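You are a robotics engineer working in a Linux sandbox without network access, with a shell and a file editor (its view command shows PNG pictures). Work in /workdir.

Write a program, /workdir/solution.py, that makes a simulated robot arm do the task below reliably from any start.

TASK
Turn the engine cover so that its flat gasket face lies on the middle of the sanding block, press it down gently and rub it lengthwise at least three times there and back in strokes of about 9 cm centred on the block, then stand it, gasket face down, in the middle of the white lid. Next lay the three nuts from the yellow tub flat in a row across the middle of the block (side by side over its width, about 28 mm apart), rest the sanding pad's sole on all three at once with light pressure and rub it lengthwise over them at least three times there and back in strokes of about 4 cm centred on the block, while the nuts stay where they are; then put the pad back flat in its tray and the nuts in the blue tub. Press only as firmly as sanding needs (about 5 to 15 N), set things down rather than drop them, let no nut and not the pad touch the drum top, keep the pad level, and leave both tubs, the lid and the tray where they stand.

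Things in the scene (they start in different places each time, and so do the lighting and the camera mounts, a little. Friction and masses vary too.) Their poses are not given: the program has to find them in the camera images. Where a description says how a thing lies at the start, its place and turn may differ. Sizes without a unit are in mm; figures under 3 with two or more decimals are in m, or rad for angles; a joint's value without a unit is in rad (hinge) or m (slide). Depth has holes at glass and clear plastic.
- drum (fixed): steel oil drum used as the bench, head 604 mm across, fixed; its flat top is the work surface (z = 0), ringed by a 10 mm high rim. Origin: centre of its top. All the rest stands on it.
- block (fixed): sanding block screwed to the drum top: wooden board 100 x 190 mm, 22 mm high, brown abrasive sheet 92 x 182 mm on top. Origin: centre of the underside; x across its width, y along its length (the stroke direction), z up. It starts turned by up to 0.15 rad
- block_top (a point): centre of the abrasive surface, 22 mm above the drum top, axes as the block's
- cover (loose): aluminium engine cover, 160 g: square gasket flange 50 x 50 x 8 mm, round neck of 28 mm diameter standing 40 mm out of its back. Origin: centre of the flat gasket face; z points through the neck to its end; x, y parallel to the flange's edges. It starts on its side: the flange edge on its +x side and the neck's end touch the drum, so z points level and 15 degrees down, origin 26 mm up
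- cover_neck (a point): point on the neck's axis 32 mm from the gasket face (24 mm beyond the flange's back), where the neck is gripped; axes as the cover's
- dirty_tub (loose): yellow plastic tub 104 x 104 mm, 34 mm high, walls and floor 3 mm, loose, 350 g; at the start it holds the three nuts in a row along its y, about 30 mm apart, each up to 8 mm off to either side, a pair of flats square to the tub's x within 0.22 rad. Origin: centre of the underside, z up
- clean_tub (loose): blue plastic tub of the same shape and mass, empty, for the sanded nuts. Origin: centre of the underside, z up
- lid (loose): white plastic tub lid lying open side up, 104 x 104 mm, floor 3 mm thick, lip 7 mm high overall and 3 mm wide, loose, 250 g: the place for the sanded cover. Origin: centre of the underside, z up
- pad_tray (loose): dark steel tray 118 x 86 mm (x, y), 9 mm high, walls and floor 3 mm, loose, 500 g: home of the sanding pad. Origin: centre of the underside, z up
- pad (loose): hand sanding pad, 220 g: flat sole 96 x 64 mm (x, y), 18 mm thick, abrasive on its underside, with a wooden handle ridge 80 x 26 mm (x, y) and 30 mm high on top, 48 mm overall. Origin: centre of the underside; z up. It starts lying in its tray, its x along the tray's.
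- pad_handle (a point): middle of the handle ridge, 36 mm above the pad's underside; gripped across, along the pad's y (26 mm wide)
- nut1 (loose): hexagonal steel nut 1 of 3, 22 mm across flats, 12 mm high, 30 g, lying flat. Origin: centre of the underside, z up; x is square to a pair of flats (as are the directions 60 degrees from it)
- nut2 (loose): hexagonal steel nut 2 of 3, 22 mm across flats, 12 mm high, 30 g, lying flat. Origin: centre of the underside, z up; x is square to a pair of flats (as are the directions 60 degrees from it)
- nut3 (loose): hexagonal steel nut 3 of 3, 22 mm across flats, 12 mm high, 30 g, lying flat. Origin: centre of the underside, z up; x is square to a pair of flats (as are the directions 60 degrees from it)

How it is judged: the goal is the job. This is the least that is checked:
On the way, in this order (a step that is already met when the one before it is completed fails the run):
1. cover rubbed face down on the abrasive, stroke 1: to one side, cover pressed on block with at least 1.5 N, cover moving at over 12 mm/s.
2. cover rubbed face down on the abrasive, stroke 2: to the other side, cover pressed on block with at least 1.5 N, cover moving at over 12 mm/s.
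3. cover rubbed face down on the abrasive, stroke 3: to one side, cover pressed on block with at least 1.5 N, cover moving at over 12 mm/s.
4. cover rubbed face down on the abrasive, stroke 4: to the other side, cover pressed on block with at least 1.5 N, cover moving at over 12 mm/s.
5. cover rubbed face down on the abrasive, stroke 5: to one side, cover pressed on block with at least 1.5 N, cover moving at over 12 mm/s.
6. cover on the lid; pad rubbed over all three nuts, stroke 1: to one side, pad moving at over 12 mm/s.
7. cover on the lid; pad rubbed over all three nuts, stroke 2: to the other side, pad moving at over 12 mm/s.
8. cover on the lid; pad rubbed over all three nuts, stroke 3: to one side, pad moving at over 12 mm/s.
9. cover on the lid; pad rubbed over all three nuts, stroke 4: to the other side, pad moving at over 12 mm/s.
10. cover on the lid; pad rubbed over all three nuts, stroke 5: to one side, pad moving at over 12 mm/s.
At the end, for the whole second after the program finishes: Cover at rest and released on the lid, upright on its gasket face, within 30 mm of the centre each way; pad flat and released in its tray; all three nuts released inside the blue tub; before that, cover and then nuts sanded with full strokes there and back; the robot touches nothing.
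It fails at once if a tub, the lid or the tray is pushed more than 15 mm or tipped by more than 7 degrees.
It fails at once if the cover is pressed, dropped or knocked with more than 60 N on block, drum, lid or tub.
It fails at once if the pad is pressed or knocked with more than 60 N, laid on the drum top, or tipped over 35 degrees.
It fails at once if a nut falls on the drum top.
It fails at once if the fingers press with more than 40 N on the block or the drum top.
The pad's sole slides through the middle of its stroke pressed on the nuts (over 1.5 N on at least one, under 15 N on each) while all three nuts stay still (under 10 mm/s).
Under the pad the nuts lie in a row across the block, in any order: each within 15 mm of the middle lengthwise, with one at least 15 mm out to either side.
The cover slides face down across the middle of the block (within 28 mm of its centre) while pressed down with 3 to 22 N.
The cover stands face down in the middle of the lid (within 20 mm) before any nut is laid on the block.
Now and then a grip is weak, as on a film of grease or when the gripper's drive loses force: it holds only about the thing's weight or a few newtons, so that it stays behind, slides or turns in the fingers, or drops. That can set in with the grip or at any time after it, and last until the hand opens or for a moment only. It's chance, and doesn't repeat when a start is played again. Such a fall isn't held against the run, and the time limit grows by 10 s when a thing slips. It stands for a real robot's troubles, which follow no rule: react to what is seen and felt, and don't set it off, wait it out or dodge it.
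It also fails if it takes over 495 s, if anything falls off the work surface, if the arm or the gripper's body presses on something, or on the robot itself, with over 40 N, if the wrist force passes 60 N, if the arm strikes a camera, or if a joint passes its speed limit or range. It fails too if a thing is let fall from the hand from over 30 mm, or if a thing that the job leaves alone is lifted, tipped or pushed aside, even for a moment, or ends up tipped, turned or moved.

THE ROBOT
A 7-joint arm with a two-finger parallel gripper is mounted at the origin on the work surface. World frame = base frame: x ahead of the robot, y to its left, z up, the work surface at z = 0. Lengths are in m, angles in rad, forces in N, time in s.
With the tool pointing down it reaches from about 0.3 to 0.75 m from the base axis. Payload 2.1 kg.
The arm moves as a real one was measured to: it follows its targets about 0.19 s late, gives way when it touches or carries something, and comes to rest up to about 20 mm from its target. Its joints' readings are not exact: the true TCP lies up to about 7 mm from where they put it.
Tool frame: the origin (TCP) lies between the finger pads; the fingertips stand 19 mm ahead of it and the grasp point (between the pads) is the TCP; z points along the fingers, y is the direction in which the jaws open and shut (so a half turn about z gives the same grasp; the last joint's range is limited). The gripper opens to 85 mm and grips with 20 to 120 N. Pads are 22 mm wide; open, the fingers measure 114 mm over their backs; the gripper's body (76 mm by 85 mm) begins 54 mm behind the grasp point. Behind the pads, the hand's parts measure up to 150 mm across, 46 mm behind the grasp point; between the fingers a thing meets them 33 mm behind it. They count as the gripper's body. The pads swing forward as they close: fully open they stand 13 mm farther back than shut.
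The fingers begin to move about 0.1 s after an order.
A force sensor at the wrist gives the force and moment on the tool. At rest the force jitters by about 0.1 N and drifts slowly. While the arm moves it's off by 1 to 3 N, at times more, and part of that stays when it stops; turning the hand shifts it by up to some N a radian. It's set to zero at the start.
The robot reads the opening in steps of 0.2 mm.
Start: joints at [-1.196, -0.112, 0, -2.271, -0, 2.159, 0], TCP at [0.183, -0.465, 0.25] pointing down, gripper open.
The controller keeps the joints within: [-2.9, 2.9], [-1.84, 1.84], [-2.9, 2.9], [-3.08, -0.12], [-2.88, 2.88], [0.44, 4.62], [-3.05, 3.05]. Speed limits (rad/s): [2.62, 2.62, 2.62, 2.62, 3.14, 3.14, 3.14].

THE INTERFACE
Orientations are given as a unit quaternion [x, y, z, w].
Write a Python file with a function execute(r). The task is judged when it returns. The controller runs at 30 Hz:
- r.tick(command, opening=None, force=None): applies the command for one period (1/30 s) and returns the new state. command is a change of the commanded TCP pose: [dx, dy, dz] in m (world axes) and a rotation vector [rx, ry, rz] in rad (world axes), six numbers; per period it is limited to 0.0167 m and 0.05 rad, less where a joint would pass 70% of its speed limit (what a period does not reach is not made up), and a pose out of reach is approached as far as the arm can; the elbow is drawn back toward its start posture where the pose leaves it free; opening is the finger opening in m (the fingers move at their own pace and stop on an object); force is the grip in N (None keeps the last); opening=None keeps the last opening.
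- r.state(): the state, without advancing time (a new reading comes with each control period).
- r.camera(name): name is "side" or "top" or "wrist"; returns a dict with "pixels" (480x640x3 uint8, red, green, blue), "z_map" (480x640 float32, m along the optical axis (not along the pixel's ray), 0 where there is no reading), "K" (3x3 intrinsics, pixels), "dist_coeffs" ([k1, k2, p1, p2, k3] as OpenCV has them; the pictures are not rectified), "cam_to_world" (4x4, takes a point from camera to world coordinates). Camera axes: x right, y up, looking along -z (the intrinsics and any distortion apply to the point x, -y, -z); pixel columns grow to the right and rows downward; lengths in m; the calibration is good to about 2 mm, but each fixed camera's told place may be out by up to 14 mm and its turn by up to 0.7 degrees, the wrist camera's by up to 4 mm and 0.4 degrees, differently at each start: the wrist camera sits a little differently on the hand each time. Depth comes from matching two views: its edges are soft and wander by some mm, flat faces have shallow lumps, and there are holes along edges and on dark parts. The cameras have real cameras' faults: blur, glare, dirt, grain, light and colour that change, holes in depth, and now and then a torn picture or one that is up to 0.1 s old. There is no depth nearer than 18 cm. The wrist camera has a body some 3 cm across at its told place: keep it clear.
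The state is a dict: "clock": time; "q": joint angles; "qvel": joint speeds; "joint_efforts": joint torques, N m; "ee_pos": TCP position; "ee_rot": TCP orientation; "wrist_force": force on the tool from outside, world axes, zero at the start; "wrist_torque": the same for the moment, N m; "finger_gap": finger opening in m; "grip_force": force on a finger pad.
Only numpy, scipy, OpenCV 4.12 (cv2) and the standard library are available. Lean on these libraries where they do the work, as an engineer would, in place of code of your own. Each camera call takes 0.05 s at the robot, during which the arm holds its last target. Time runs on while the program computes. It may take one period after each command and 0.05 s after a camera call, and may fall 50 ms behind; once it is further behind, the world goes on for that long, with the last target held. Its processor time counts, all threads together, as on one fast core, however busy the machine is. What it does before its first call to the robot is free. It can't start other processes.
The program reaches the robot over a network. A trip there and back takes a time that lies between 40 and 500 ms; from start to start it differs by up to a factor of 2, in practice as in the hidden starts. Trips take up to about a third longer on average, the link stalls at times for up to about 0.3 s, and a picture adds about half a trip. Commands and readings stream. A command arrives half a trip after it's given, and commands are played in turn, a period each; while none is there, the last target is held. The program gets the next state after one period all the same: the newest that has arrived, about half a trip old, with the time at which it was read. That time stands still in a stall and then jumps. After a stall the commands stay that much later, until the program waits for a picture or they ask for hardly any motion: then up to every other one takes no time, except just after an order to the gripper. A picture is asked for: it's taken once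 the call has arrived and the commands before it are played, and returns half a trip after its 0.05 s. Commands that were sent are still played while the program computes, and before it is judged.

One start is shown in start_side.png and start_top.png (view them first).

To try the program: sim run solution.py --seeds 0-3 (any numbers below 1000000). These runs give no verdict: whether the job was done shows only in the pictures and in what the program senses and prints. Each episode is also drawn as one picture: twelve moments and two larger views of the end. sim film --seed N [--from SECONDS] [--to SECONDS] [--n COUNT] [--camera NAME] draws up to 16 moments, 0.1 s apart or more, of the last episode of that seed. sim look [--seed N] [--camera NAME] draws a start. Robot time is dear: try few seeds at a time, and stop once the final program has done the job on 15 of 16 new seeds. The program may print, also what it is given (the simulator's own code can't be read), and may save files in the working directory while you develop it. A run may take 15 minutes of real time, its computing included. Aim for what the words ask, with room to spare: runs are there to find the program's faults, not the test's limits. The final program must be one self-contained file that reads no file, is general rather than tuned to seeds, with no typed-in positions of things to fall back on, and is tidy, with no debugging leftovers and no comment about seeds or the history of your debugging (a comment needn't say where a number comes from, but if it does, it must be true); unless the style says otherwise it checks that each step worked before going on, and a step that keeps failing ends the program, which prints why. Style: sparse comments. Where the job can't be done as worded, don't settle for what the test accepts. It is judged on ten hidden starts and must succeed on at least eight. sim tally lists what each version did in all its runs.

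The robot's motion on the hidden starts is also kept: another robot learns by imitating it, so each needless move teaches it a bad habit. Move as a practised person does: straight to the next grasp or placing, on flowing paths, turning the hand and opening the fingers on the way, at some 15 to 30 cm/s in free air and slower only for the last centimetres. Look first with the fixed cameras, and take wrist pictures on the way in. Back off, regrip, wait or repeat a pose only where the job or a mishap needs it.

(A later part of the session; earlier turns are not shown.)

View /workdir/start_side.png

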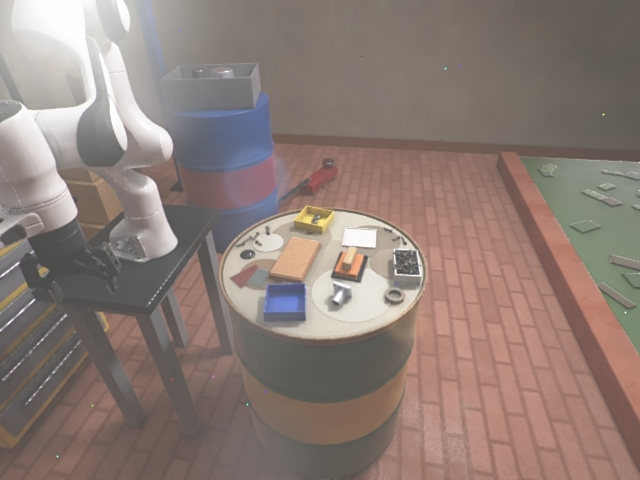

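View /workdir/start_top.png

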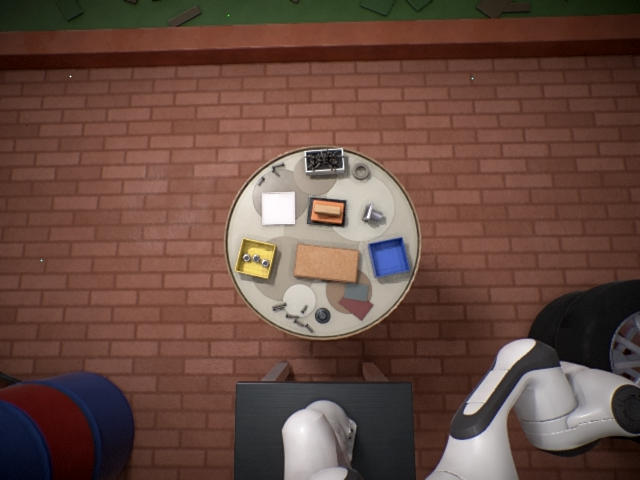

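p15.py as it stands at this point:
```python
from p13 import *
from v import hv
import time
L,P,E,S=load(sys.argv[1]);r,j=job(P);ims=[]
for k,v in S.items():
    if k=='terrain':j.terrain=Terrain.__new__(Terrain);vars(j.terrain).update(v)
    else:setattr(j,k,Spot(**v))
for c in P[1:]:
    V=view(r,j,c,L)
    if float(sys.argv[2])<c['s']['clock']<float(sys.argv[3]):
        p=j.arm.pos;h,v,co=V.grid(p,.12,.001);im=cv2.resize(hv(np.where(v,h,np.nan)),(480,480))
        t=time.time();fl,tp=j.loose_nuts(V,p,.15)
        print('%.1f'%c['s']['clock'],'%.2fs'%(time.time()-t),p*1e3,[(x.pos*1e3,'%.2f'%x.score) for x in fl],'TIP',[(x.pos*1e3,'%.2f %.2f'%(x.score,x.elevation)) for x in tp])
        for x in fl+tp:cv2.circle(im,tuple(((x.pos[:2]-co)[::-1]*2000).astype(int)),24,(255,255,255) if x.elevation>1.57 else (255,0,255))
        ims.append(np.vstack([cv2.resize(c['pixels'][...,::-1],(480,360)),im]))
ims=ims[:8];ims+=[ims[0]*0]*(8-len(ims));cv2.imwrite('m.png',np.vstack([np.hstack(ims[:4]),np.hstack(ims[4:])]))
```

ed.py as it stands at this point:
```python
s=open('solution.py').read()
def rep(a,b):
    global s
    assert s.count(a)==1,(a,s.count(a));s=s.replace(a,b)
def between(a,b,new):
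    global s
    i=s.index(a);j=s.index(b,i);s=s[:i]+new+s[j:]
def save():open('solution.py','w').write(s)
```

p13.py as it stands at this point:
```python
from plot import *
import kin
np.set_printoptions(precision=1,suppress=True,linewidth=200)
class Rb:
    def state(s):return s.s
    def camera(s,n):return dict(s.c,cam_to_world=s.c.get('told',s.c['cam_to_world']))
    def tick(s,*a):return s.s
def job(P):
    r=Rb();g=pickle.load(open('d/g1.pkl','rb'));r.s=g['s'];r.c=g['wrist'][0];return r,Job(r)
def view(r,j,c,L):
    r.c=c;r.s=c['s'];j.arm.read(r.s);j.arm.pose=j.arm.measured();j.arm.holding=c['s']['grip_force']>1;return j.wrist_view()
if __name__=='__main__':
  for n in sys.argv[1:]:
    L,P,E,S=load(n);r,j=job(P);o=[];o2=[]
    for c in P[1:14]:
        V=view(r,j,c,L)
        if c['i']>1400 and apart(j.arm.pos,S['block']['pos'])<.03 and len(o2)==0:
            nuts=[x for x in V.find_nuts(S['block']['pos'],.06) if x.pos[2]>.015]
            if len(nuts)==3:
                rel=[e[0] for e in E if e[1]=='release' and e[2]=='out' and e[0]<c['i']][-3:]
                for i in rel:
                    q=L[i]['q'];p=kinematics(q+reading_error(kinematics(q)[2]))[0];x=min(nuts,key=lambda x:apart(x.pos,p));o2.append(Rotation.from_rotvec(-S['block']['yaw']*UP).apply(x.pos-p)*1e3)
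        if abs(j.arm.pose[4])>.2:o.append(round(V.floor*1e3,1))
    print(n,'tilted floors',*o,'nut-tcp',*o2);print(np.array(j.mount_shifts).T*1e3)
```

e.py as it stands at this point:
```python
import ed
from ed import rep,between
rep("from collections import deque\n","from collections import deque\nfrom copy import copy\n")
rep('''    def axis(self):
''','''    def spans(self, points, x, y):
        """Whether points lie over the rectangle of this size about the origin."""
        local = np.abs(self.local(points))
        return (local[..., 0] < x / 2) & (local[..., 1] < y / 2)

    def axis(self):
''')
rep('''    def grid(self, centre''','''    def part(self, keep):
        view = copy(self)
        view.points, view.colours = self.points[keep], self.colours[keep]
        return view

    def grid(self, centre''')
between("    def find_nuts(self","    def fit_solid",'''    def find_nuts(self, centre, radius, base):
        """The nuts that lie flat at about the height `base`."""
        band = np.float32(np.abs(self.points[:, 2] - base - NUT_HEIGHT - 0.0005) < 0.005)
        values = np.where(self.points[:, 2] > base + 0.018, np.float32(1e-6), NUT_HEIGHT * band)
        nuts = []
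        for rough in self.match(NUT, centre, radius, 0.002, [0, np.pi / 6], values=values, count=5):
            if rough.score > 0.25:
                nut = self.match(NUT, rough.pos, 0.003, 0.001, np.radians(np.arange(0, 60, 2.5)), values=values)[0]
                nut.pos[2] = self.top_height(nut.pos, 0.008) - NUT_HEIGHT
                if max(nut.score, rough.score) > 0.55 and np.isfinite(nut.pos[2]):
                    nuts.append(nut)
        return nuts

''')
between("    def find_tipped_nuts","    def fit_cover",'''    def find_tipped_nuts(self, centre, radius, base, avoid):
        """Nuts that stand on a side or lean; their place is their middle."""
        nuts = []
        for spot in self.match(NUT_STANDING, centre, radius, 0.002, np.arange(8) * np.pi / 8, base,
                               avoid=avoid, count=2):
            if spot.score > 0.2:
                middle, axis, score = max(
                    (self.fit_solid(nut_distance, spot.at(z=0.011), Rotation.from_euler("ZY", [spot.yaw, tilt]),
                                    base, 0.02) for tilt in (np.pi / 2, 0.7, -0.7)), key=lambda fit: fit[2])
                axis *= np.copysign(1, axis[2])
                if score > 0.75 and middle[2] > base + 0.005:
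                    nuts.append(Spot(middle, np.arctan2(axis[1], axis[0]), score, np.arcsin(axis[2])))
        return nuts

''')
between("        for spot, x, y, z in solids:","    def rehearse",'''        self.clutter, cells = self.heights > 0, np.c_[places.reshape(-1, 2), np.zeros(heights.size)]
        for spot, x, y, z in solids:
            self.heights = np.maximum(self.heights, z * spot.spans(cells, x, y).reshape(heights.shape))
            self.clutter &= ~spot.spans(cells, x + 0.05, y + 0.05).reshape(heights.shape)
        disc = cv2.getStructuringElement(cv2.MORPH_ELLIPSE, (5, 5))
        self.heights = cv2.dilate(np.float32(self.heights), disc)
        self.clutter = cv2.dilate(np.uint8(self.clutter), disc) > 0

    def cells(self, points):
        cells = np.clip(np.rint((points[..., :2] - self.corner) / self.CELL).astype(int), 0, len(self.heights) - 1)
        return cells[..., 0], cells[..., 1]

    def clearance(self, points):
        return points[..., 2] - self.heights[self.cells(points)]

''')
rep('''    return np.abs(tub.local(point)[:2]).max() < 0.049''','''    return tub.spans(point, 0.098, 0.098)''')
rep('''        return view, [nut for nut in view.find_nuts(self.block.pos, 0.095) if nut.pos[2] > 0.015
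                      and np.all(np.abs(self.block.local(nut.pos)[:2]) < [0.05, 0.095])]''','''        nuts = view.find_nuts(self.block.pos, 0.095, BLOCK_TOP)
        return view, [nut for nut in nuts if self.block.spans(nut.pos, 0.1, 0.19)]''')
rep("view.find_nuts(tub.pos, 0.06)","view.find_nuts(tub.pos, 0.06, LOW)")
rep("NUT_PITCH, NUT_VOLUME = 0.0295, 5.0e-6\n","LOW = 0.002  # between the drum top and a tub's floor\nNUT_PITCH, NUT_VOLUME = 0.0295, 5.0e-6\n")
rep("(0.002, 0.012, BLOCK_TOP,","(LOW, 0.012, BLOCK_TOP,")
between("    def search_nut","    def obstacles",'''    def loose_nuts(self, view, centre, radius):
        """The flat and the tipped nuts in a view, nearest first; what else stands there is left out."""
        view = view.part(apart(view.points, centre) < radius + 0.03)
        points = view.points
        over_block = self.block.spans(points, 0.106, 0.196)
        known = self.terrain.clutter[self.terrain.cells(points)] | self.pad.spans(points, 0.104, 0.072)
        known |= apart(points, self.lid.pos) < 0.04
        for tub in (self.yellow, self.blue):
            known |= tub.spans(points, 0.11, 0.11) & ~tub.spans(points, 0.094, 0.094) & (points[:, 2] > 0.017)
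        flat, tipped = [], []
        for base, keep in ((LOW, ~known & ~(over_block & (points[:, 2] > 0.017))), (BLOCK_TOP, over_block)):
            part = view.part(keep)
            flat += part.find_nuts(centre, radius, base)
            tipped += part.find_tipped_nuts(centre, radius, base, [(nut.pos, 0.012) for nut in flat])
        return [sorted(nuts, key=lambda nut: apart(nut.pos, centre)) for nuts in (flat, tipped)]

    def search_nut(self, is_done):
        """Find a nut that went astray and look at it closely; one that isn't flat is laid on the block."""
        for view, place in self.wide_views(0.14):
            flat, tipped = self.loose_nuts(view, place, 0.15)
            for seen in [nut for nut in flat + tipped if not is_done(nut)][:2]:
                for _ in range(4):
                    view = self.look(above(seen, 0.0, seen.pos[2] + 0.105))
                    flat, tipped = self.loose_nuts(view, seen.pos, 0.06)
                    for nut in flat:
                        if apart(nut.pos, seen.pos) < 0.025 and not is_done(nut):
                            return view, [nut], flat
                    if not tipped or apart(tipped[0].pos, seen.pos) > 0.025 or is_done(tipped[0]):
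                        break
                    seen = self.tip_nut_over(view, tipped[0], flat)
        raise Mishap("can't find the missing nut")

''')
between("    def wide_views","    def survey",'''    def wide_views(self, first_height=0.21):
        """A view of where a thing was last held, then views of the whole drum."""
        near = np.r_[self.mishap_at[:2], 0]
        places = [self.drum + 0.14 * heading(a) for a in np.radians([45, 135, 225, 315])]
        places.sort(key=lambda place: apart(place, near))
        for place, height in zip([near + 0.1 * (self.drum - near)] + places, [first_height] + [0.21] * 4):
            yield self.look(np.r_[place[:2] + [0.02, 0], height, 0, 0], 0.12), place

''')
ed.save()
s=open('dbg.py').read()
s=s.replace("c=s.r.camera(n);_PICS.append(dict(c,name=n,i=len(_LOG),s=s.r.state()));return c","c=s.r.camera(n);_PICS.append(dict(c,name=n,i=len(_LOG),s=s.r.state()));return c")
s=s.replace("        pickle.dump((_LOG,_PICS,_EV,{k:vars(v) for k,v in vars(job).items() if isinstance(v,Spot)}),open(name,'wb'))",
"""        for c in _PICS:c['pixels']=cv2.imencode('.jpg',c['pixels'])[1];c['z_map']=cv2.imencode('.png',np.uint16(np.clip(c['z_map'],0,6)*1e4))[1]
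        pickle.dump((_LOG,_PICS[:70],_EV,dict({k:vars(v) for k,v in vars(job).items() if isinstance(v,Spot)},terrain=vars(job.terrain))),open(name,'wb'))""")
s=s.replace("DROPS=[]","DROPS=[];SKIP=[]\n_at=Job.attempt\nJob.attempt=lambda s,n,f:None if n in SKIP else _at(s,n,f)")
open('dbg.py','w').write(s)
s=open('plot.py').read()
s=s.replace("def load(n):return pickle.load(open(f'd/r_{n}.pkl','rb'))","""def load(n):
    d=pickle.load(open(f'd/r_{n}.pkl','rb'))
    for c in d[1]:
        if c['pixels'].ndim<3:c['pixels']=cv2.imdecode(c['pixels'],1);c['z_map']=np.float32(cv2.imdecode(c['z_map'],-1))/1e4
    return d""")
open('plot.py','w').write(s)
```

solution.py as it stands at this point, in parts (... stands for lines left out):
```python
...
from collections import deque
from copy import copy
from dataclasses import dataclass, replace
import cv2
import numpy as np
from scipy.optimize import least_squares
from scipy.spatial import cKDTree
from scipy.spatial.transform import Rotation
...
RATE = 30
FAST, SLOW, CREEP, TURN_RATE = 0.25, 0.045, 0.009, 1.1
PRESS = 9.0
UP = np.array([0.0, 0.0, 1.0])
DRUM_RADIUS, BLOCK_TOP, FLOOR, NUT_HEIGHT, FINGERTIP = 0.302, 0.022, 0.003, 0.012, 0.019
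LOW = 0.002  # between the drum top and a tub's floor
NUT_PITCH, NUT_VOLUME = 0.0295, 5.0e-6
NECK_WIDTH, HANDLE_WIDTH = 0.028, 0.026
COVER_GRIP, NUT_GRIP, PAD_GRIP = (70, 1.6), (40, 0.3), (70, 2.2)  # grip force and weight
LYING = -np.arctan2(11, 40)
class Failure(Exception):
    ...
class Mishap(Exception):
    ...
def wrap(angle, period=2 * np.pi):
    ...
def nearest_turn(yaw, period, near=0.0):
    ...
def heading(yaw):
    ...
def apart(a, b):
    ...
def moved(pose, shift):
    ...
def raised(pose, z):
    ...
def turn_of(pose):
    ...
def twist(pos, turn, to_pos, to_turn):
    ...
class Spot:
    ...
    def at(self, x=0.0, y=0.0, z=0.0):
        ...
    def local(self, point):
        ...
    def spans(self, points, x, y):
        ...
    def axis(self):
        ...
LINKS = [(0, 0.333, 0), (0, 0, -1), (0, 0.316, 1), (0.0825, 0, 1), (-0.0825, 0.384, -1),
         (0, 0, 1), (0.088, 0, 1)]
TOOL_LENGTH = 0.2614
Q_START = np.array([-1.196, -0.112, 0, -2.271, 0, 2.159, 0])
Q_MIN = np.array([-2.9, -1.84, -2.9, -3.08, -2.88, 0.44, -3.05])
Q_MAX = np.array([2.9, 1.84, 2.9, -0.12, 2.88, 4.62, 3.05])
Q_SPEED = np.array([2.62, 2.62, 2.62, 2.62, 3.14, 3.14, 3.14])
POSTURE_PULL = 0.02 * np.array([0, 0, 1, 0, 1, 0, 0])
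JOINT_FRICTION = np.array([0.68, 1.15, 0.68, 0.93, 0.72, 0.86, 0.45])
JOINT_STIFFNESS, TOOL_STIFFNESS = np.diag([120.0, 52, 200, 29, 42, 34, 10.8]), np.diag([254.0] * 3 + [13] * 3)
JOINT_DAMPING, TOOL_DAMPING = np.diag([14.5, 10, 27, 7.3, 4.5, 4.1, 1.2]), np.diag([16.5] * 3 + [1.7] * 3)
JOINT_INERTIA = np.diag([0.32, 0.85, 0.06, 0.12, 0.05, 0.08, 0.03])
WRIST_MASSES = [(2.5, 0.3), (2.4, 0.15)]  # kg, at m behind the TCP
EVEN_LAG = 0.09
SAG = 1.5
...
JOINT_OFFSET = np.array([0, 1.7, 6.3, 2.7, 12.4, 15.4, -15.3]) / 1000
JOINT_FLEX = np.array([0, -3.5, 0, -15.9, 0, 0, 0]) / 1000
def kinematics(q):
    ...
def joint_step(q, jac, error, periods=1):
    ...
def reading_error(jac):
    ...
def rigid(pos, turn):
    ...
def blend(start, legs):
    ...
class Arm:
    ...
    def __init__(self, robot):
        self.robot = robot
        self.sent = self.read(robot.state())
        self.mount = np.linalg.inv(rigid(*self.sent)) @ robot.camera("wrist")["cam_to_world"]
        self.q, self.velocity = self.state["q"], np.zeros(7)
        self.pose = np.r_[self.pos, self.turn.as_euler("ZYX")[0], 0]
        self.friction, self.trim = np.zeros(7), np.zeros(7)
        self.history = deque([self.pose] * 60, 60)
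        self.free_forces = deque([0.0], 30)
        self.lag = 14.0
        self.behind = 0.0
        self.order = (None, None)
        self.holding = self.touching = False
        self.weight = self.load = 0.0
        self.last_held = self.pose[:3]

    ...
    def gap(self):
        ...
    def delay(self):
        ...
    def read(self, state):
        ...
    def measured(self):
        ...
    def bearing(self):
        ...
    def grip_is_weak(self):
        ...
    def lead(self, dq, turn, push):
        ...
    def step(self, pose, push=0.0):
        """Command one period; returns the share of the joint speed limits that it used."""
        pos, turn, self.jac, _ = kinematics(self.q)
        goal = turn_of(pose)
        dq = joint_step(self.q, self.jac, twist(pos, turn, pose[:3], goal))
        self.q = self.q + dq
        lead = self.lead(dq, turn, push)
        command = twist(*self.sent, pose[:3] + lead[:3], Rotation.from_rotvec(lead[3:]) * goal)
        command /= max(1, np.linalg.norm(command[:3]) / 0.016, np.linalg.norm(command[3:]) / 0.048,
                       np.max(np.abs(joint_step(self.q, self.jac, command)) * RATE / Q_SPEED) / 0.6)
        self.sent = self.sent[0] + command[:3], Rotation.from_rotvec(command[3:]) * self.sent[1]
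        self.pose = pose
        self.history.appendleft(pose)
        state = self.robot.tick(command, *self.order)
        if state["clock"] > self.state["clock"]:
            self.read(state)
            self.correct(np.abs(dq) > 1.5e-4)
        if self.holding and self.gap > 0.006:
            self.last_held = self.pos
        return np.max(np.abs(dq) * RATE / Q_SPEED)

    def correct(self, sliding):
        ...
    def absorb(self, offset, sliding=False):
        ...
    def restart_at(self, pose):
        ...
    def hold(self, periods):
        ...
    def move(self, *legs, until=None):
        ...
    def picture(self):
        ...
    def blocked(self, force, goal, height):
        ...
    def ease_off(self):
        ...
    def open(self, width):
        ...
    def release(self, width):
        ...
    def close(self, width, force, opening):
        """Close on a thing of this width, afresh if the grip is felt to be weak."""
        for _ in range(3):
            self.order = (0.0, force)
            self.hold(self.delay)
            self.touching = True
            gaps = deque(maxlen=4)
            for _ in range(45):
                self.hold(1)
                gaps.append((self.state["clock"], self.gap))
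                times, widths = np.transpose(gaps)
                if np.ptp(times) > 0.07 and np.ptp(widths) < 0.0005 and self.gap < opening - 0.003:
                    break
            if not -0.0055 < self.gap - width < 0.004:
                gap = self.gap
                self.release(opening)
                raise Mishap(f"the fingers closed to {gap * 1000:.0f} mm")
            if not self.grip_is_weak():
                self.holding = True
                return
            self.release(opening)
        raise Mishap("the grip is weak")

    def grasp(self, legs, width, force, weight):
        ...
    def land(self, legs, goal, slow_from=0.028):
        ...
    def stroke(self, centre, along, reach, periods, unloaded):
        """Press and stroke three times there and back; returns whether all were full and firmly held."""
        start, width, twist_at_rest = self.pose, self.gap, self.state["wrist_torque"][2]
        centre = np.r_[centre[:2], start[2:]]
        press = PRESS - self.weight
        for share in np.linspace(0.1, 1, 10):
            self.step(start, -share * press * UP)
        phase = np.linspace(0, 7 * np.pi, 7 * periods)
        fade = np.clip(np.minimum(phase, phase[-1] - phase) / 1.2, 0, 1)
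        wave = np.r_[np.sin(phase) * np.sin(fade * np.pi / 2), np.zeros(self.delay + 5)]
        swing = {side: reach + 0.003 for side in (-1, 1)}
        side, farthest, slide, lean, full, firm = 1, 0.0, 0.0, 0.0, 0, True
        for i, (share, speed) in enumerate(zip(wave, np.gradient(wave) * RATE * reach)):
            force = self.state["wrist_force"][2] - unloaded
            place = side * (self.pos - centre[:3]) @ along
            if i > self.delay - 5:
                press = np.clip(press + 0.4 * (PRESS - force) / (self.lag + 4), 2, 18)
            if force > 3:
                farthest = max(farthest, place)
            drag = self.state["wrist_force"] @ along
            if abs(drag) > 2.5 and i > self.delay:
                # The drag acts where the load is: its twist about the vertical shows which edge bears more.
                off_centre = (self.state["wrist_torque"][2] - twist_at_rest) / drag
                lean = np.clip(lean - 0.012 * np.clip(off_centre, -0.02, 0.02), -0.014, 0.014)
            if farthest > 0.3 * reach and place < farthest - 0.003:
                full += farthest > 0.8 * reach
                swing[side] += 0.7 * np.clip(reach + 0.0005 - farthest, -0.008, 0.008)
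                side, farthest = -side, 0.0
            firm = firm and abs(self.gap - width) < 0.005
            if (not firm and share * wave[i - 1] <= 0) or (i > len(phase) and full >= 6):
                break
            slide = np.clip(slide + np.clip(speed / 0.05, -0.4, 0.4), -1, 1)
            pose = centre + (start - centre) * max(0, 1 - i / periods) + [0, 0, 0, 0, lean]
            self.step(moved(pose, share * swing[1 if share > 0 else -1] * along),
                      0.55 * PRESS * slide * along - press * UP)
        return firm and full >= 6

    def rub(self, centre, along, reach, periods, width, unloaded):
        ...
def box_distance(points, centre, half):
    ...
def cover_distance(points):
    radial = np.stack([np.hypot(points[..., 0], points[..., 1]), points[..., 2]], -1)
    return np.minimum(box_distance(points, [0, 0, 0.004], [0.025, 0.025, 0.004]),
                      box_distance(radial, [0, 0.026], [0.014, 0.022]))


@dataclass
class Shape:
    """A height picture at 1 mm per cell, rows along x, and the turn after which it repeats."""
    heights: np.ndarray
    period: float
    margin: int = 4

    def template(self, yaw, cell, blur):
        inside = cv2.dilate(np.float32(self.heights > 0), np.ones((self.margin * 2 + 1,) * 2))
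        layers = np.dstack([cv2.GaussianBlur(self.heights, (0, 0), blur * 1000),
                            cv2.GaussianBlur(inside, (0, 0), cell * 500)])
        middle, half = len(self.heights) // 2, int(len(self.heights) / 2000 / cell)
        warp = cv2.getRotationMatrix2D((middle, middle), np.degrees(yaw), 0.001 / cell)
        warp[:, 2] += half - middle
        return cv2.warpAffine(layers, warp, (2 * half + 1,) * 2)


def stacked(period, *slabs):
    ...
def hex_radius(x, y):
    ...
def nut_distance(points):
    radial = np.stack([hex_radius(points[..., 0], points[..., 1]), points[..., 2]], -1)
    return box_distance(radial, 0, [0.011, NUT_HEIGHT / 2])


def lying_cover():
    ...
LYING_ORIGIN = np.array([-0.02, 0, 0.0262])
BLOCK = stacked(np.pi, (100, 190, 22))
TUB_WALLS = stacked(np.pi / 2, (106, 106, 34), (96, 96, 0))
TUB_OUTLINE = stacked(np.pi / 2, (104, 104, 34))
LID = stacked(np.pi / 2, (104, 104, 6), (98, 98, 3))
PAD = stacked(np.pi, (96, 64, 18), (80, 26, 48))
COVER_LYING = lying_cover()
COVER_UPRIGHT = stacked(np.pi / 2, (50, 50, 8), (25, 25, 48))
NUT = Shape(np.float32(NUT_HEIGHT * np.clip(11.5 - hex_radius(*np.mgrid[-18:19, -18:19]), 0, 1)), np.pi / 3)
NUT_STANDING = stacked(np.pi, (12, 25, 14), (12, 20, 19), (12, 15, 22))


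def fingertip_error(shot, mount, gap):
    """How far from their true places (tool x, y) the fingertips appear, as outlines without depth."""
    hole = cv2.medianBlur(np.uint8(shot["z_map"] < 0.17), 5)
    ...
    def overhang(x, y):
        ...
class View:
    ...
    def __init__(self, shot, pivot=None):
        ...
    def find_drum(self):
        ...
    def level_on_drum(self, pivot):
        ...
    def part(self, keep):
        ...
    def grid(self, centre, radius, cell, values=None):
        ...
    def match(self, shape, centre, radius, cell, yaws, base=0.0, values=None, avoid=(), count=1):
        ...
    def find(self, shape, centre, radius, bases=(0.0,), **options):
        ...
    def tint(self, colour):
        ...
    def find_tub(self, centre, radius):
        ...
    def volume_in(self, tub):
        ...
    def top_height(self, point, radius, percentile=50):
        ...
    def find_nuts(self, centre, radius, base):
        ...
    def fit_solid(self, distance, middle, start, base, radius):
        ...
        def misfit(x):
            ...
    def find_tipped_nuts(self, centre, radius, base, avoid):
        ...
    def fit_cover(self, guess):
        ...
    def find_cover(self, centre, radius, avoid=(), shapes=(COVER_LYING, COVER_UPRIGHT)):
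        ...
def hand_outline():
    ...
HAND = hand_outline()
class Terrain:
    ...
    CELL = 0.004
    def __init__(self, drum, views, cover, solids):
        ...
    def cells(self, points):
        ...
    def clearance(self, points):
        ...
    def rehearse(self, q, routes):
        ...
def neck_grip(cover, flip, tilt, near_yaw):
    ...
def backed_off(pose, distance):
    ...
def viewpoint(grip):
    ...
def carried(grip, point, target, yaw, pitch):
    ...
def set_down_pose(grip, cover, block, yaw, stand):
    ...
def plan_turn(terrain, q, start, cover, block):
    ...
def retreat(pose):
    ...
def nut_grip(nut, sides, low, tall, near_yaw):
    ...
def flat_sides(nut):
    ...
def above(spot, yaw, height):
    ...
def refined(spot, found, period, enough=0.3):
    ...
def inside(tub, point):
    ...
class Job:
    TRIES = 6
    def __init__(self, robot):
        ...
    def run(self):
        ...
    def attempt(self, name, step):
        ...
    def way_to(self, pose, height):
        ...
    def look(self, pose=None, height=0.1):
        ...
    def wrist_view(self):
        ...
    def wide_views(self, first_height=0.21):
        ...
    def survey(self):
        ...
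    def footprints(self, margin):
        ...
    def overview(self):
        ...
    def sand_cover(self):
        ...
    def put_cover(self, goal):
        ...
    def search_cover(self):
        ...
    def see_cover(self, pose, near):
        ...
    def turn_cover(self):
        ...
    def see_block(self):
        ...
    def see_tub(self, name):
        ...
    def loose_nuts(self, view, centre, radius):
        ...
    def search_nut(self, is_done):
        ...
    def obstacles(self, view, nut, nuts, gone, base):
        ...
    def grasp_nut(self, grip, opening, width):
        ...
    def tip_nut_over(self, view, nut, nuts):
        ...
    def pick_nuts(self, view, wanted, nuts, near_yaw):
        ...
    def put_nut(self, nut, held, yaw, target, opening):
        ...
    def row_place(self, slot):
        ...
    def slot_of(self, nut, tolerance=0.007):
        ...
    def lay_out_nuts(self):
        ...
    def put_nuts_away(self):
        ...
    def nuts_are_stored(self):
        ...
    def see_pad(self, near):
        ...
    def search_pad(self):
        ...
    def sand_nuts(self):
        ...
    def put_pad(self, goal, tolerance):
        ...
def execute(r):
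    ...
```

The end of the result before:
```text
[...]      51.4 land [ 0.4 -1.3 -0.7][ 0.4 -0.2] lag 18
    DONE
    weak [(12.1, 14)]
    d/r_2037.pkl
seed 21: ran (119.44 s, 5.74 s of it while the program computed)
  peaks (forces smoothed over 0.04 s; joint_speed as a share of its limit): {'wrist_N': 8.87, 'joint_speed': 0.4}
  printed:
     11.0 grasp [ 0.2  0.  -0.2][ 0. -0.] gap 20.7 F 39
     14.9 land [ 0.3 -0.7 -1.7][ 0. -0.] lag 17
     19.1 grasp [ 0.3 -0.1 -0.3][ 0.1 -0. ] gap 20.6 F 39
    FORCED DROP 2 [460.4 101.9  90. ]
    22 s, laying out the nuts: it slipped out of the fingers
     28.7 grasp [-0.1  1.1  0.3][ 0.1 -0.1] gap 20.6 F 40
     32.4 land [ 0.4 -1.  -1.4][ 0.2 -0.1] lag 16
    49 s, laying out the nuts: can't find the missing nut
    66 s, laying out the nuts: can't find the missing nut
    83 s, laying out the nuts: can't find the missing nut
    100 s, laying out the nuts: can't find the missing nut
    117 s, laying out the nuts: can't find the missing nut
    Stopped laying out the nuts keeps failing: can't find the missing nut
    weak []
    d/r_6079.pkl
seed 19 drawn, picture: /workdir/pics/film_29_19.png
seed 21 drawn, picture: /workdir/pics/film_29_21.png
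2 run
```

```bash
cd /workdir && python3 p15.py 6079 22 50
```

View /workdir/m.png

```text
23.2 0.23s [460.7  -5.4 127.6] [(array([407.7,  -1.4,  21.6]), '0.87')] TIP []
26.0 0.20s [496.  227.6 110.5] [(array([489. , 176.6,   1.8]), '0.87')] TIP []
34.5 0.26s [460.2  -2.9 128.1] [(array([437.2,  -3.9,  21.6]), '0.88'), (array([407.2,  -1.9,  21.6]), '0.87')] TIP []
37.4 0.17s [495.4 227.7 110.6] [] TIP []
40.0 0.24s [477.9  30.9 141.4] [(array([437.9,  -4.1,  21.4]), '0.87'), (array([406.9,  -2.1,  21.1]), '0.88')] TIP []
41.9 0.22s [489.8 113.4 212.4] [(array([436.8,  -4.6,  21.1]), '0.85'), (array([407.8,  -2.6,  21.4]), '0.83')] TIP []
44.3 0.24s [488.6 -82.6 211. ] [(array([435.6,  -4.6,  21.5]), '0.86'), (array([406.6,  -1.6,  21.8]), '0.84')] TIP []
46.9 0.16s [687.9 116.9 209.5] [] TIP []
49.1 0.17s [687.5 -83.8 210.7] [] TIP []
```

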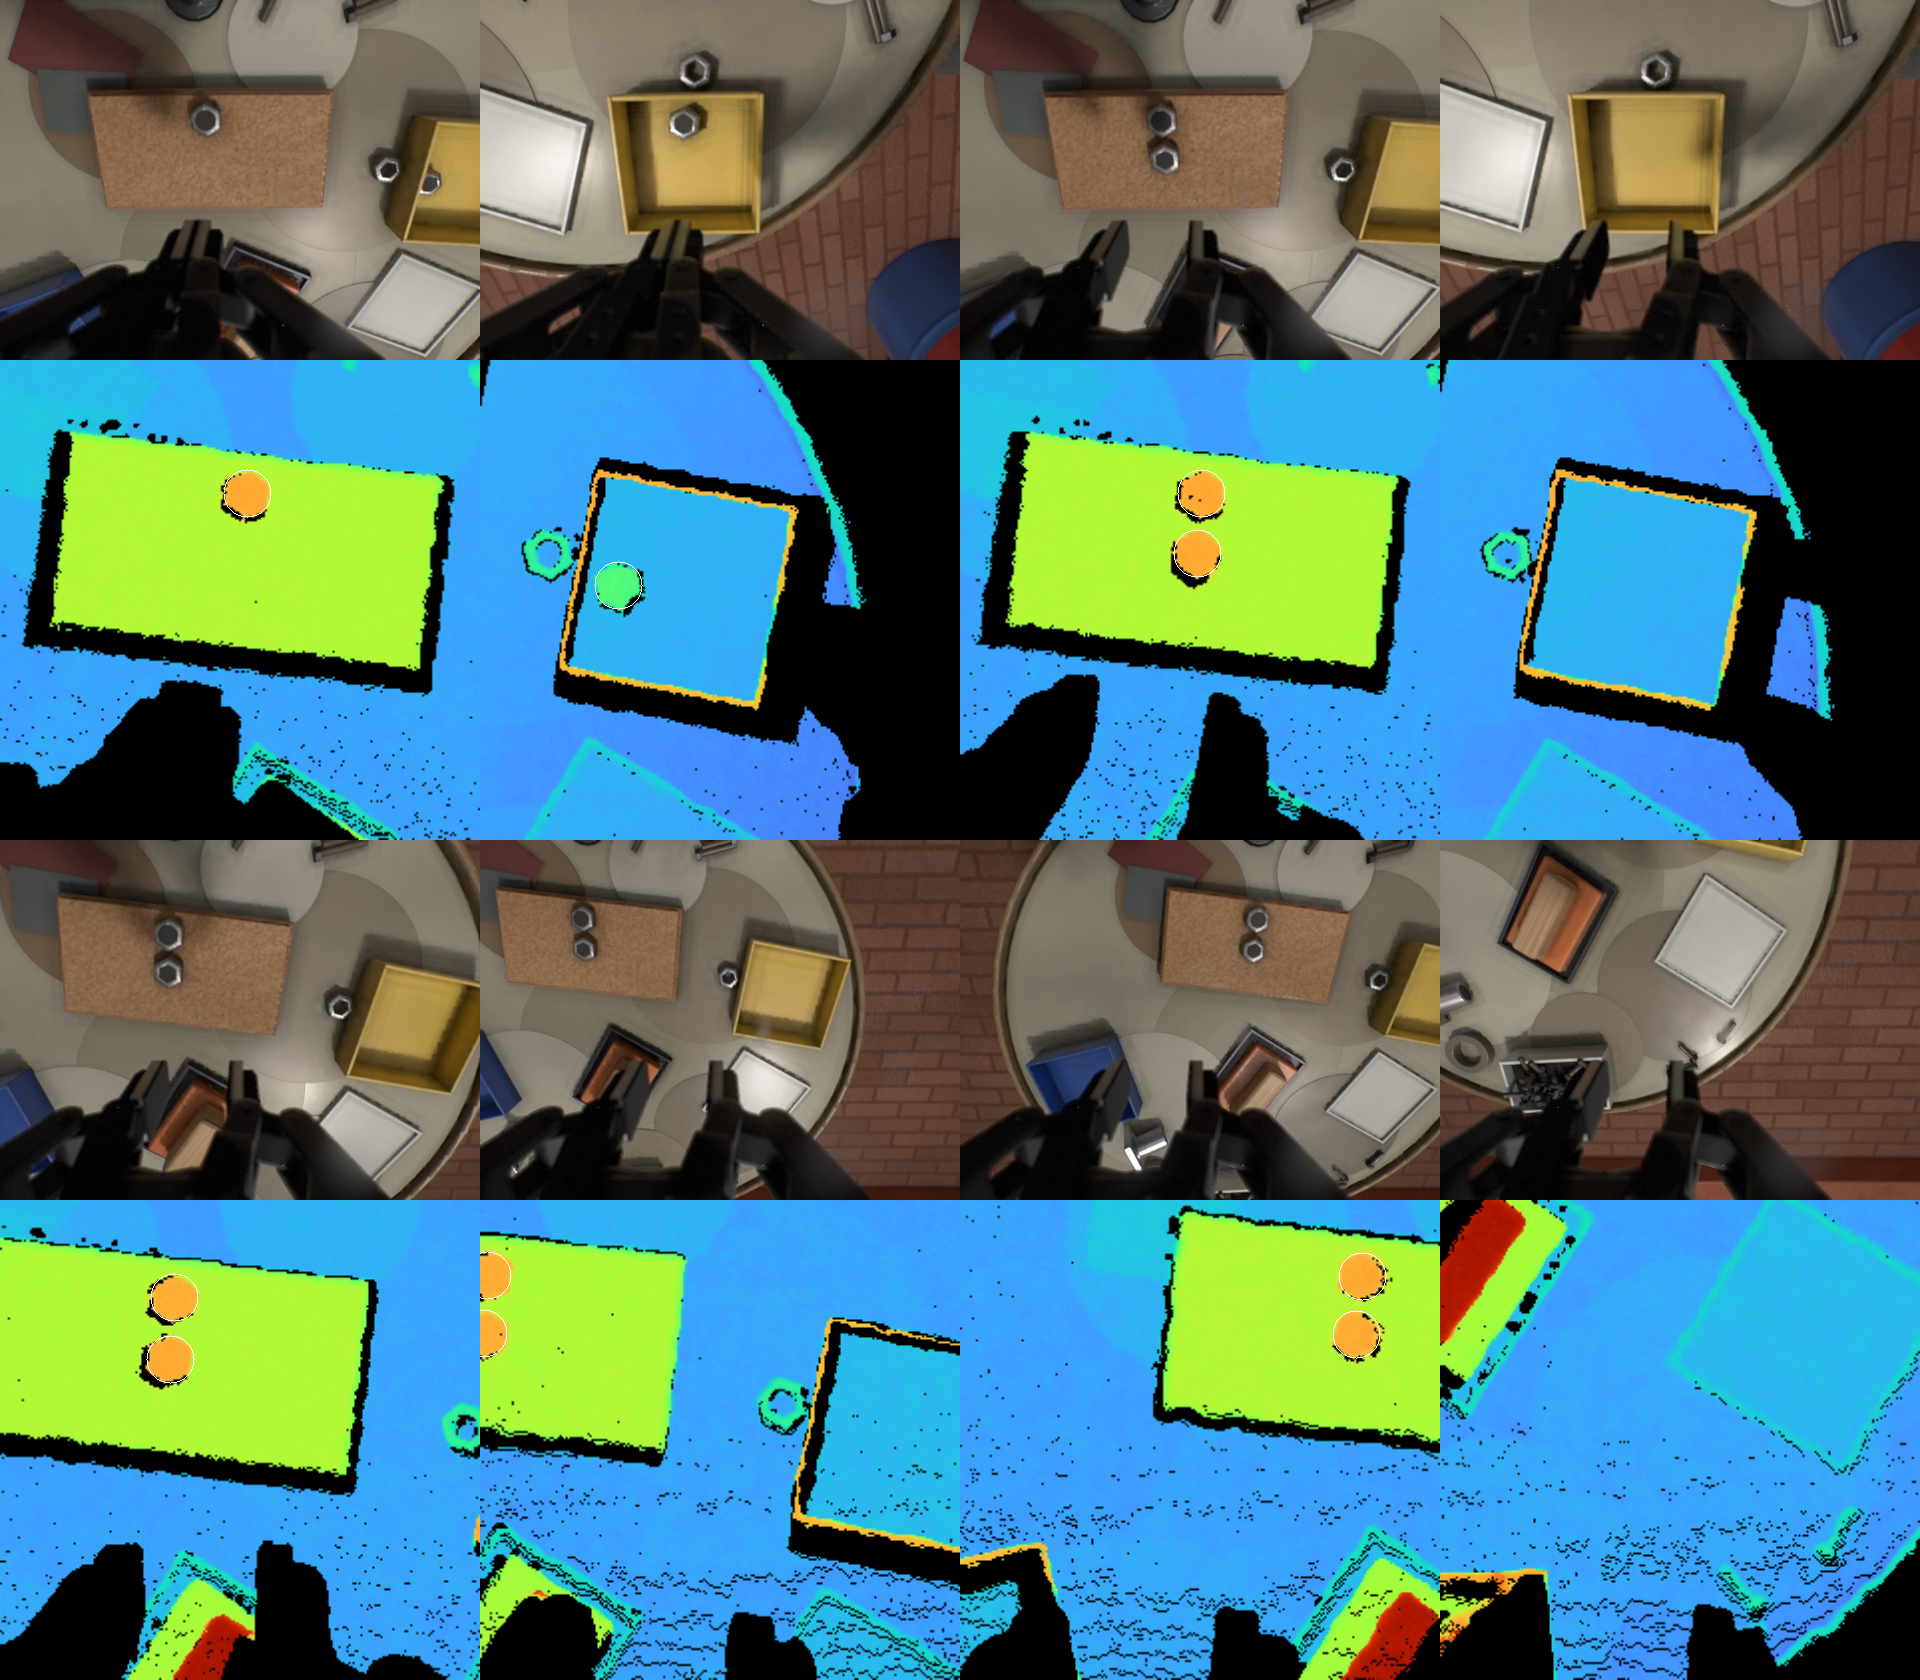

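```bash
cd /workdir && cat > e.py <<'EOF'
import ed
from ed import rep,between
rep('''    margin: int = 4

''','''    margin: int = 4
    bore: int = 0  # radius of a middle that may look open or shut

''')
rep('''        warp = cv2.getRotationMatrix2D(''','''        if self.bore:
            cv2.circle(layers, (middle, middle), self.bore, (0, 0), -1)
        warp = cv2.getRotationMatrix2D(''')
rep("-18:19]), 0, 1)), np.pi / 3)","-18:19]), 0, 1)), np.pi / 3, bore=7)")
rep("self.top_height(nut.pos, 0.008) - NUT_HEIGHT","self.top_height(nut.pos, 0.01, 70) - NUT_HEIGHT")
rep('''    return box_distance(radial, 0, [0.011, NUT_HEIGHT / 2])''','''    distance = box_distance(radial, 0, [0.011, NUT_HEIGHT / 2])
    return np.where(radial[..., 0] < 0.007, np.maximum(distance, 0), distance)''')
rep("        if self.holding and self.gap > 0.006:\n","        if self.holding and abs(self.gap - self.width) < 0.005:\n")
rep("        self.weight = self.load = 0.0","        self.weight = self.width = self.load = 0.0")
rep("                self.holding = True\n","                self.holding, self.width = True, self.gap\n")
rep("start, width, twist_at_rest = self.pose, self.gap, self.state","start, twist_at_rest = self.pose, self.state")
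rep("firm and abs(self.gap - width)","firm and abs(self.gap - self.width)")
ed.save()
EOF
python3 e.py; python3 p15.py 6079 0 50; python3 p15.py 2037 0 60
cat > p18.py <<'EOF'
from p13 import *
import v3,solution
for n in (7893,6291,8654,4463,9855,2037,6079):
    L,P,E,S=load(n);r,j=job(P)
    for c in P[2:16]:
        V=view(r,j,c,L);p=j.arm.pos
        if p[2]>.14:continue
        old=v3.View.find_nuts
        solution.NUT,keep=v3.NUT,solution.NUT
        a=old(V,p,.08) ;solution.NUT=keep
        b=V.find_nuts(p,.08,LOW)+V.find_nuts(p,.08,BLOCK_TOP)
        if a or b:print(n,len(a),len(b),*['%s %.0f %.2f'%((y.pos-x.pos)*1e3,np.degrees(wrap(y.yaw-x.yaw,np.pi/3)),y.score) for x in a for y in b if apart(x.pos,y.pos)<.01])
EOF
python3 p18.py
```

```text
5.2 0.12s [591.9 -65.1 300.6] [] TIP []
8.3 0.20s [491.3 229.1 110. ] [(array([497.3, 236.1,   2. ]), '0.89'), (array([495.3, 205.1,   1.9]), '0.87'), (array([489.3, 176.1,   2.3]), '0.85')] TIP []
23.2 0.15s [460.7  -5.4 127.6] [(array([407.7,  -1.4,  21.7]), '0.86')] TIP []
26.0 0.17s [496.  227.6 110.5] [(array([489. , 176.6,   2. ]), '0.87'), (array([473. , 141.6,  -1. ]), '0.74')] TIP []
34.5 0.17s [460.2  -2.9 128.1] [(array([437.2,  -3.9,  21.7]), '0.87'), (array([407.2,  -1.9,  21.7]), '0.88')] TIP []
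37.4 0.14s [495.4 227.7 110.6] [(array([472.4, 140.7,  -1. ]), '0.70')] TIP []
40.0 0.20s [477.9  30.9 141.4] [(array([437.9,  -4.1,  21.5]), '0.87'), (array([406.9,  -2.1,  21.2]), '0.87'), (array([471.9, 143.9,  -0.8]), '0.63')] TIP []
41.9 0.22s [489.8 113.4 212.4] [(array([471.8, 145.4,  -1.7]), '0.42'), (array([436.8,  -4.6,  21.2]), '0.83'), (array([407.8,  -2.6,  21.5]), '0.79')] TIP []
44.3 0.24s [488.6 -82.6 211. ] [(array([435.6,  -4.6,  21.6]), '0.84'), (array([406.6,  -1.6,  21.9]), '0.81')] TIP []
46.9 0.15s [687.9 116.9 209.5] [] TIP []
49.1 0.16s [687.5 -83.8 210.7] [] TIP []
5.7 0.15s [592.5  47.4 300.8] [(array([486.5, 175.4,   2.9]), '0.69')] TIP []
8.9 0.24s [484.9 182.3 108.8] [(array([485.9, 178.3,   2.6]), '0.79'), (array([486.9, 206.3,   2.8]), '0.83'), (array([485.9, 236.3,   2.9]), '0.88')] TIP []
24.5 0.22s [456.7  -9.9 127.6] [(array([406.7,  -3.9,  20.6]), '0.86'), (array([479.7, 139.1,  -0.8]), '0.55')] TIP []
27.4 0.18s [487.9 185.6 110.3] [(array([485.9, 178.6,   2.5]), '0.85')] TIP []
35.7 0.36s [456.3  -9.  127.9] [(array([433.3, -10. ,  20.7]), '0.85'), (array([405.3,  -4. ,  20.8]), '0.80')] TIP [(array([479.4, 142.5,  10.3]), '0.84 1.03')]
38.5 0.22s [487.4 187.2 110.4] [] TIP [(array([481.4, 137.1,  13.2]), '0.91 0.00')]
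41.3 0.34s [478.6  17.3 141.1] [(array([433.6,  -8.7,  21. ]), '0.80'), (array([405.6,  -3.7,  21.1]), '0.83')] TIP [(array([478.8, 141.6,  16.5]), '0.86 1.50')]
43.4 0.34s [495.3 140.2 104.2] [(array([478.3, 140.2,  -0.5]), '0.88')] TIP [(array([617.9,  95.8,  20.9]), '0.87 0.60')]
53.5 0.24s [456.3  -8.9 127.9] [(array([460.3, -12.9,  20.8]), '0.74'), (array([433.3,  -8.9,  20.6]), '0.67'), (array([406.3,  -3.9,  20.8]), '0.80')] TIP []
7893 3 3 [0.  0.  0.2] -3 0.86 [0.  0.  0.1] -2 0.89 [0.  0.  0.1] -2 0.86
7893 2 1 [0.  0.  0.1] -3 0.84
7893 2 2 [0.  0.  0.1] -5 0.84 [0.  0.  0.2] 0 0.87
7893 1 1 [0.  0.  0.1] -2 0.86
7893 3 3 [0.  0.  0.1] 3 0.85 [0.  0.  0.1] -3 0.87 [0.  0.  0.1] -8 0.83
7893 3 3 [0.  0.  0.1] 3 0.86 [0.  0.  0.1] 0 0.87 [0.  0.  0.1] 2 0.85
7893 3 3 [0.  0.  0.2] -3 0.81 [0.  0.  0.1] 0 0.75 [0.  0.  0.1] 0 0.86
6291 1 0
6291 3 3 [0.  0.  0.1] 5 0.89 [0.  0.  0.2] -3 0.77 [0.  0.  0.1] 2 0.78
6291 3 3 [0.  0.  0.1] 0 0.90 [0.  0.  0.1] 0 0.83 [0.  0.  0.1] 0 0.83
6291 3 3 [0.  0.  0.1] 0 0.90 [0.  0.  0.1] -3 0.86 [0.  0.  0.1] 0 0.81
6291 3 3 [0.  0.  0.1] 2 0.84 [0.  0.  0.1] -5 0.74 [0.  0.  0.1] 5 0.74
8654 1 0
8654 3 3 [0.  0.  0.1] -3 0.86 [0.  0.  0.2] 2 0.87 [0.  0.  0.1] -3 0.85
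8654 3 3 [0.  0.  0.2] 3 0.81 [0.  0.  0.1] 0 0.81 [0.  0.  0.1] 3 0.83
8654 3 3 [0.  0.  0.1] 3 0.84 [0.  0.  0.2] -3 0.81 [0.  0.  0.1] 0 0.79
8654 3 3 [0.  0.  0.2] 5 0.73 [0.  0.  0.1] 15 0.70 [0.  0.  0.1] 0 0.84
4463 3 3 [0.  0.  0.1] -3 0.85 [0.  0.  0.1] 5 0.85 [0.  0.  0.1] 0 0.87
4463 3 3 [0.  0.  0.1] 0 0.88 [0.  0.  0.1] 0 0.88 [0.  0.  0.1] 2 0.86
4463 3 3 [0.  0.  0.1] 0 0.90 [0.  0.  0.1] -3 0.88 [0.  0.  0.1] 0 0.87
4463 3 2 [0.  0.  0.1] -2 0.85 [0.  0.  0.1] 0 0.79
9855 3 3 [0.  0.  0.1] -2 0.88 [0.  0.  0.1] -3 0.81 [0.  0.  0.1] 0 0.83
9855 3 3 [0.  0.  0.1] 0 0.90 [0. 0. 0.] 5 0.78 [0.  0.  0.1] 3 0.85
9855 3 3 [0.  0.  0.1] 0 0.86 [0.  0.  0.1] 0 0.79 [0.  0.  0.1] 0 0.78
9855 3 3 [0.  0.  0.1] 0 0.87 [0.  0.  0.1] 2 0.58 [0.  0.  0.2] -3 0.62
2037 3 3 [0.  0.  0.2] 0 0.87 [0.  0.  0.1] 5 0.81 [0.  0.  0.2] 3 0.82
2037 1 1 [0.  0.  0.1] -3 0.90
2037 1 1 [0.  0.  0.1] -3 0.85
2037 2 2 [0.  0.  0.1] -5 0.85 [0.  0.  0.2] 0 0.83
2037 1 1 [0.  0.  0.1] 5 0.89
2037 3 3 [0.  0.  0.1] 0 0.73 [0.  0.  0.2] 3 0.79 [0.  0.  0.1] 5 0.66
6079 3 3 [0.  1.  0.2] 2 0.87 [0.  0.  0.1] 2 0.85 [0.  0.  0.1] -3 0.88
6079 1 1 [0.  0.  0.1] 0 0.87
6079 1 1 [0.  0.  0.1] 0 0.87
6079 2 2 [ 0.  -1.   0.1] 0 0.86 [0.  0.  0.1] 0 0.87
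6079 2 2 [0.  0.  0.1] -3 0.84 [0.  0.  0.1] -3 0.89
```

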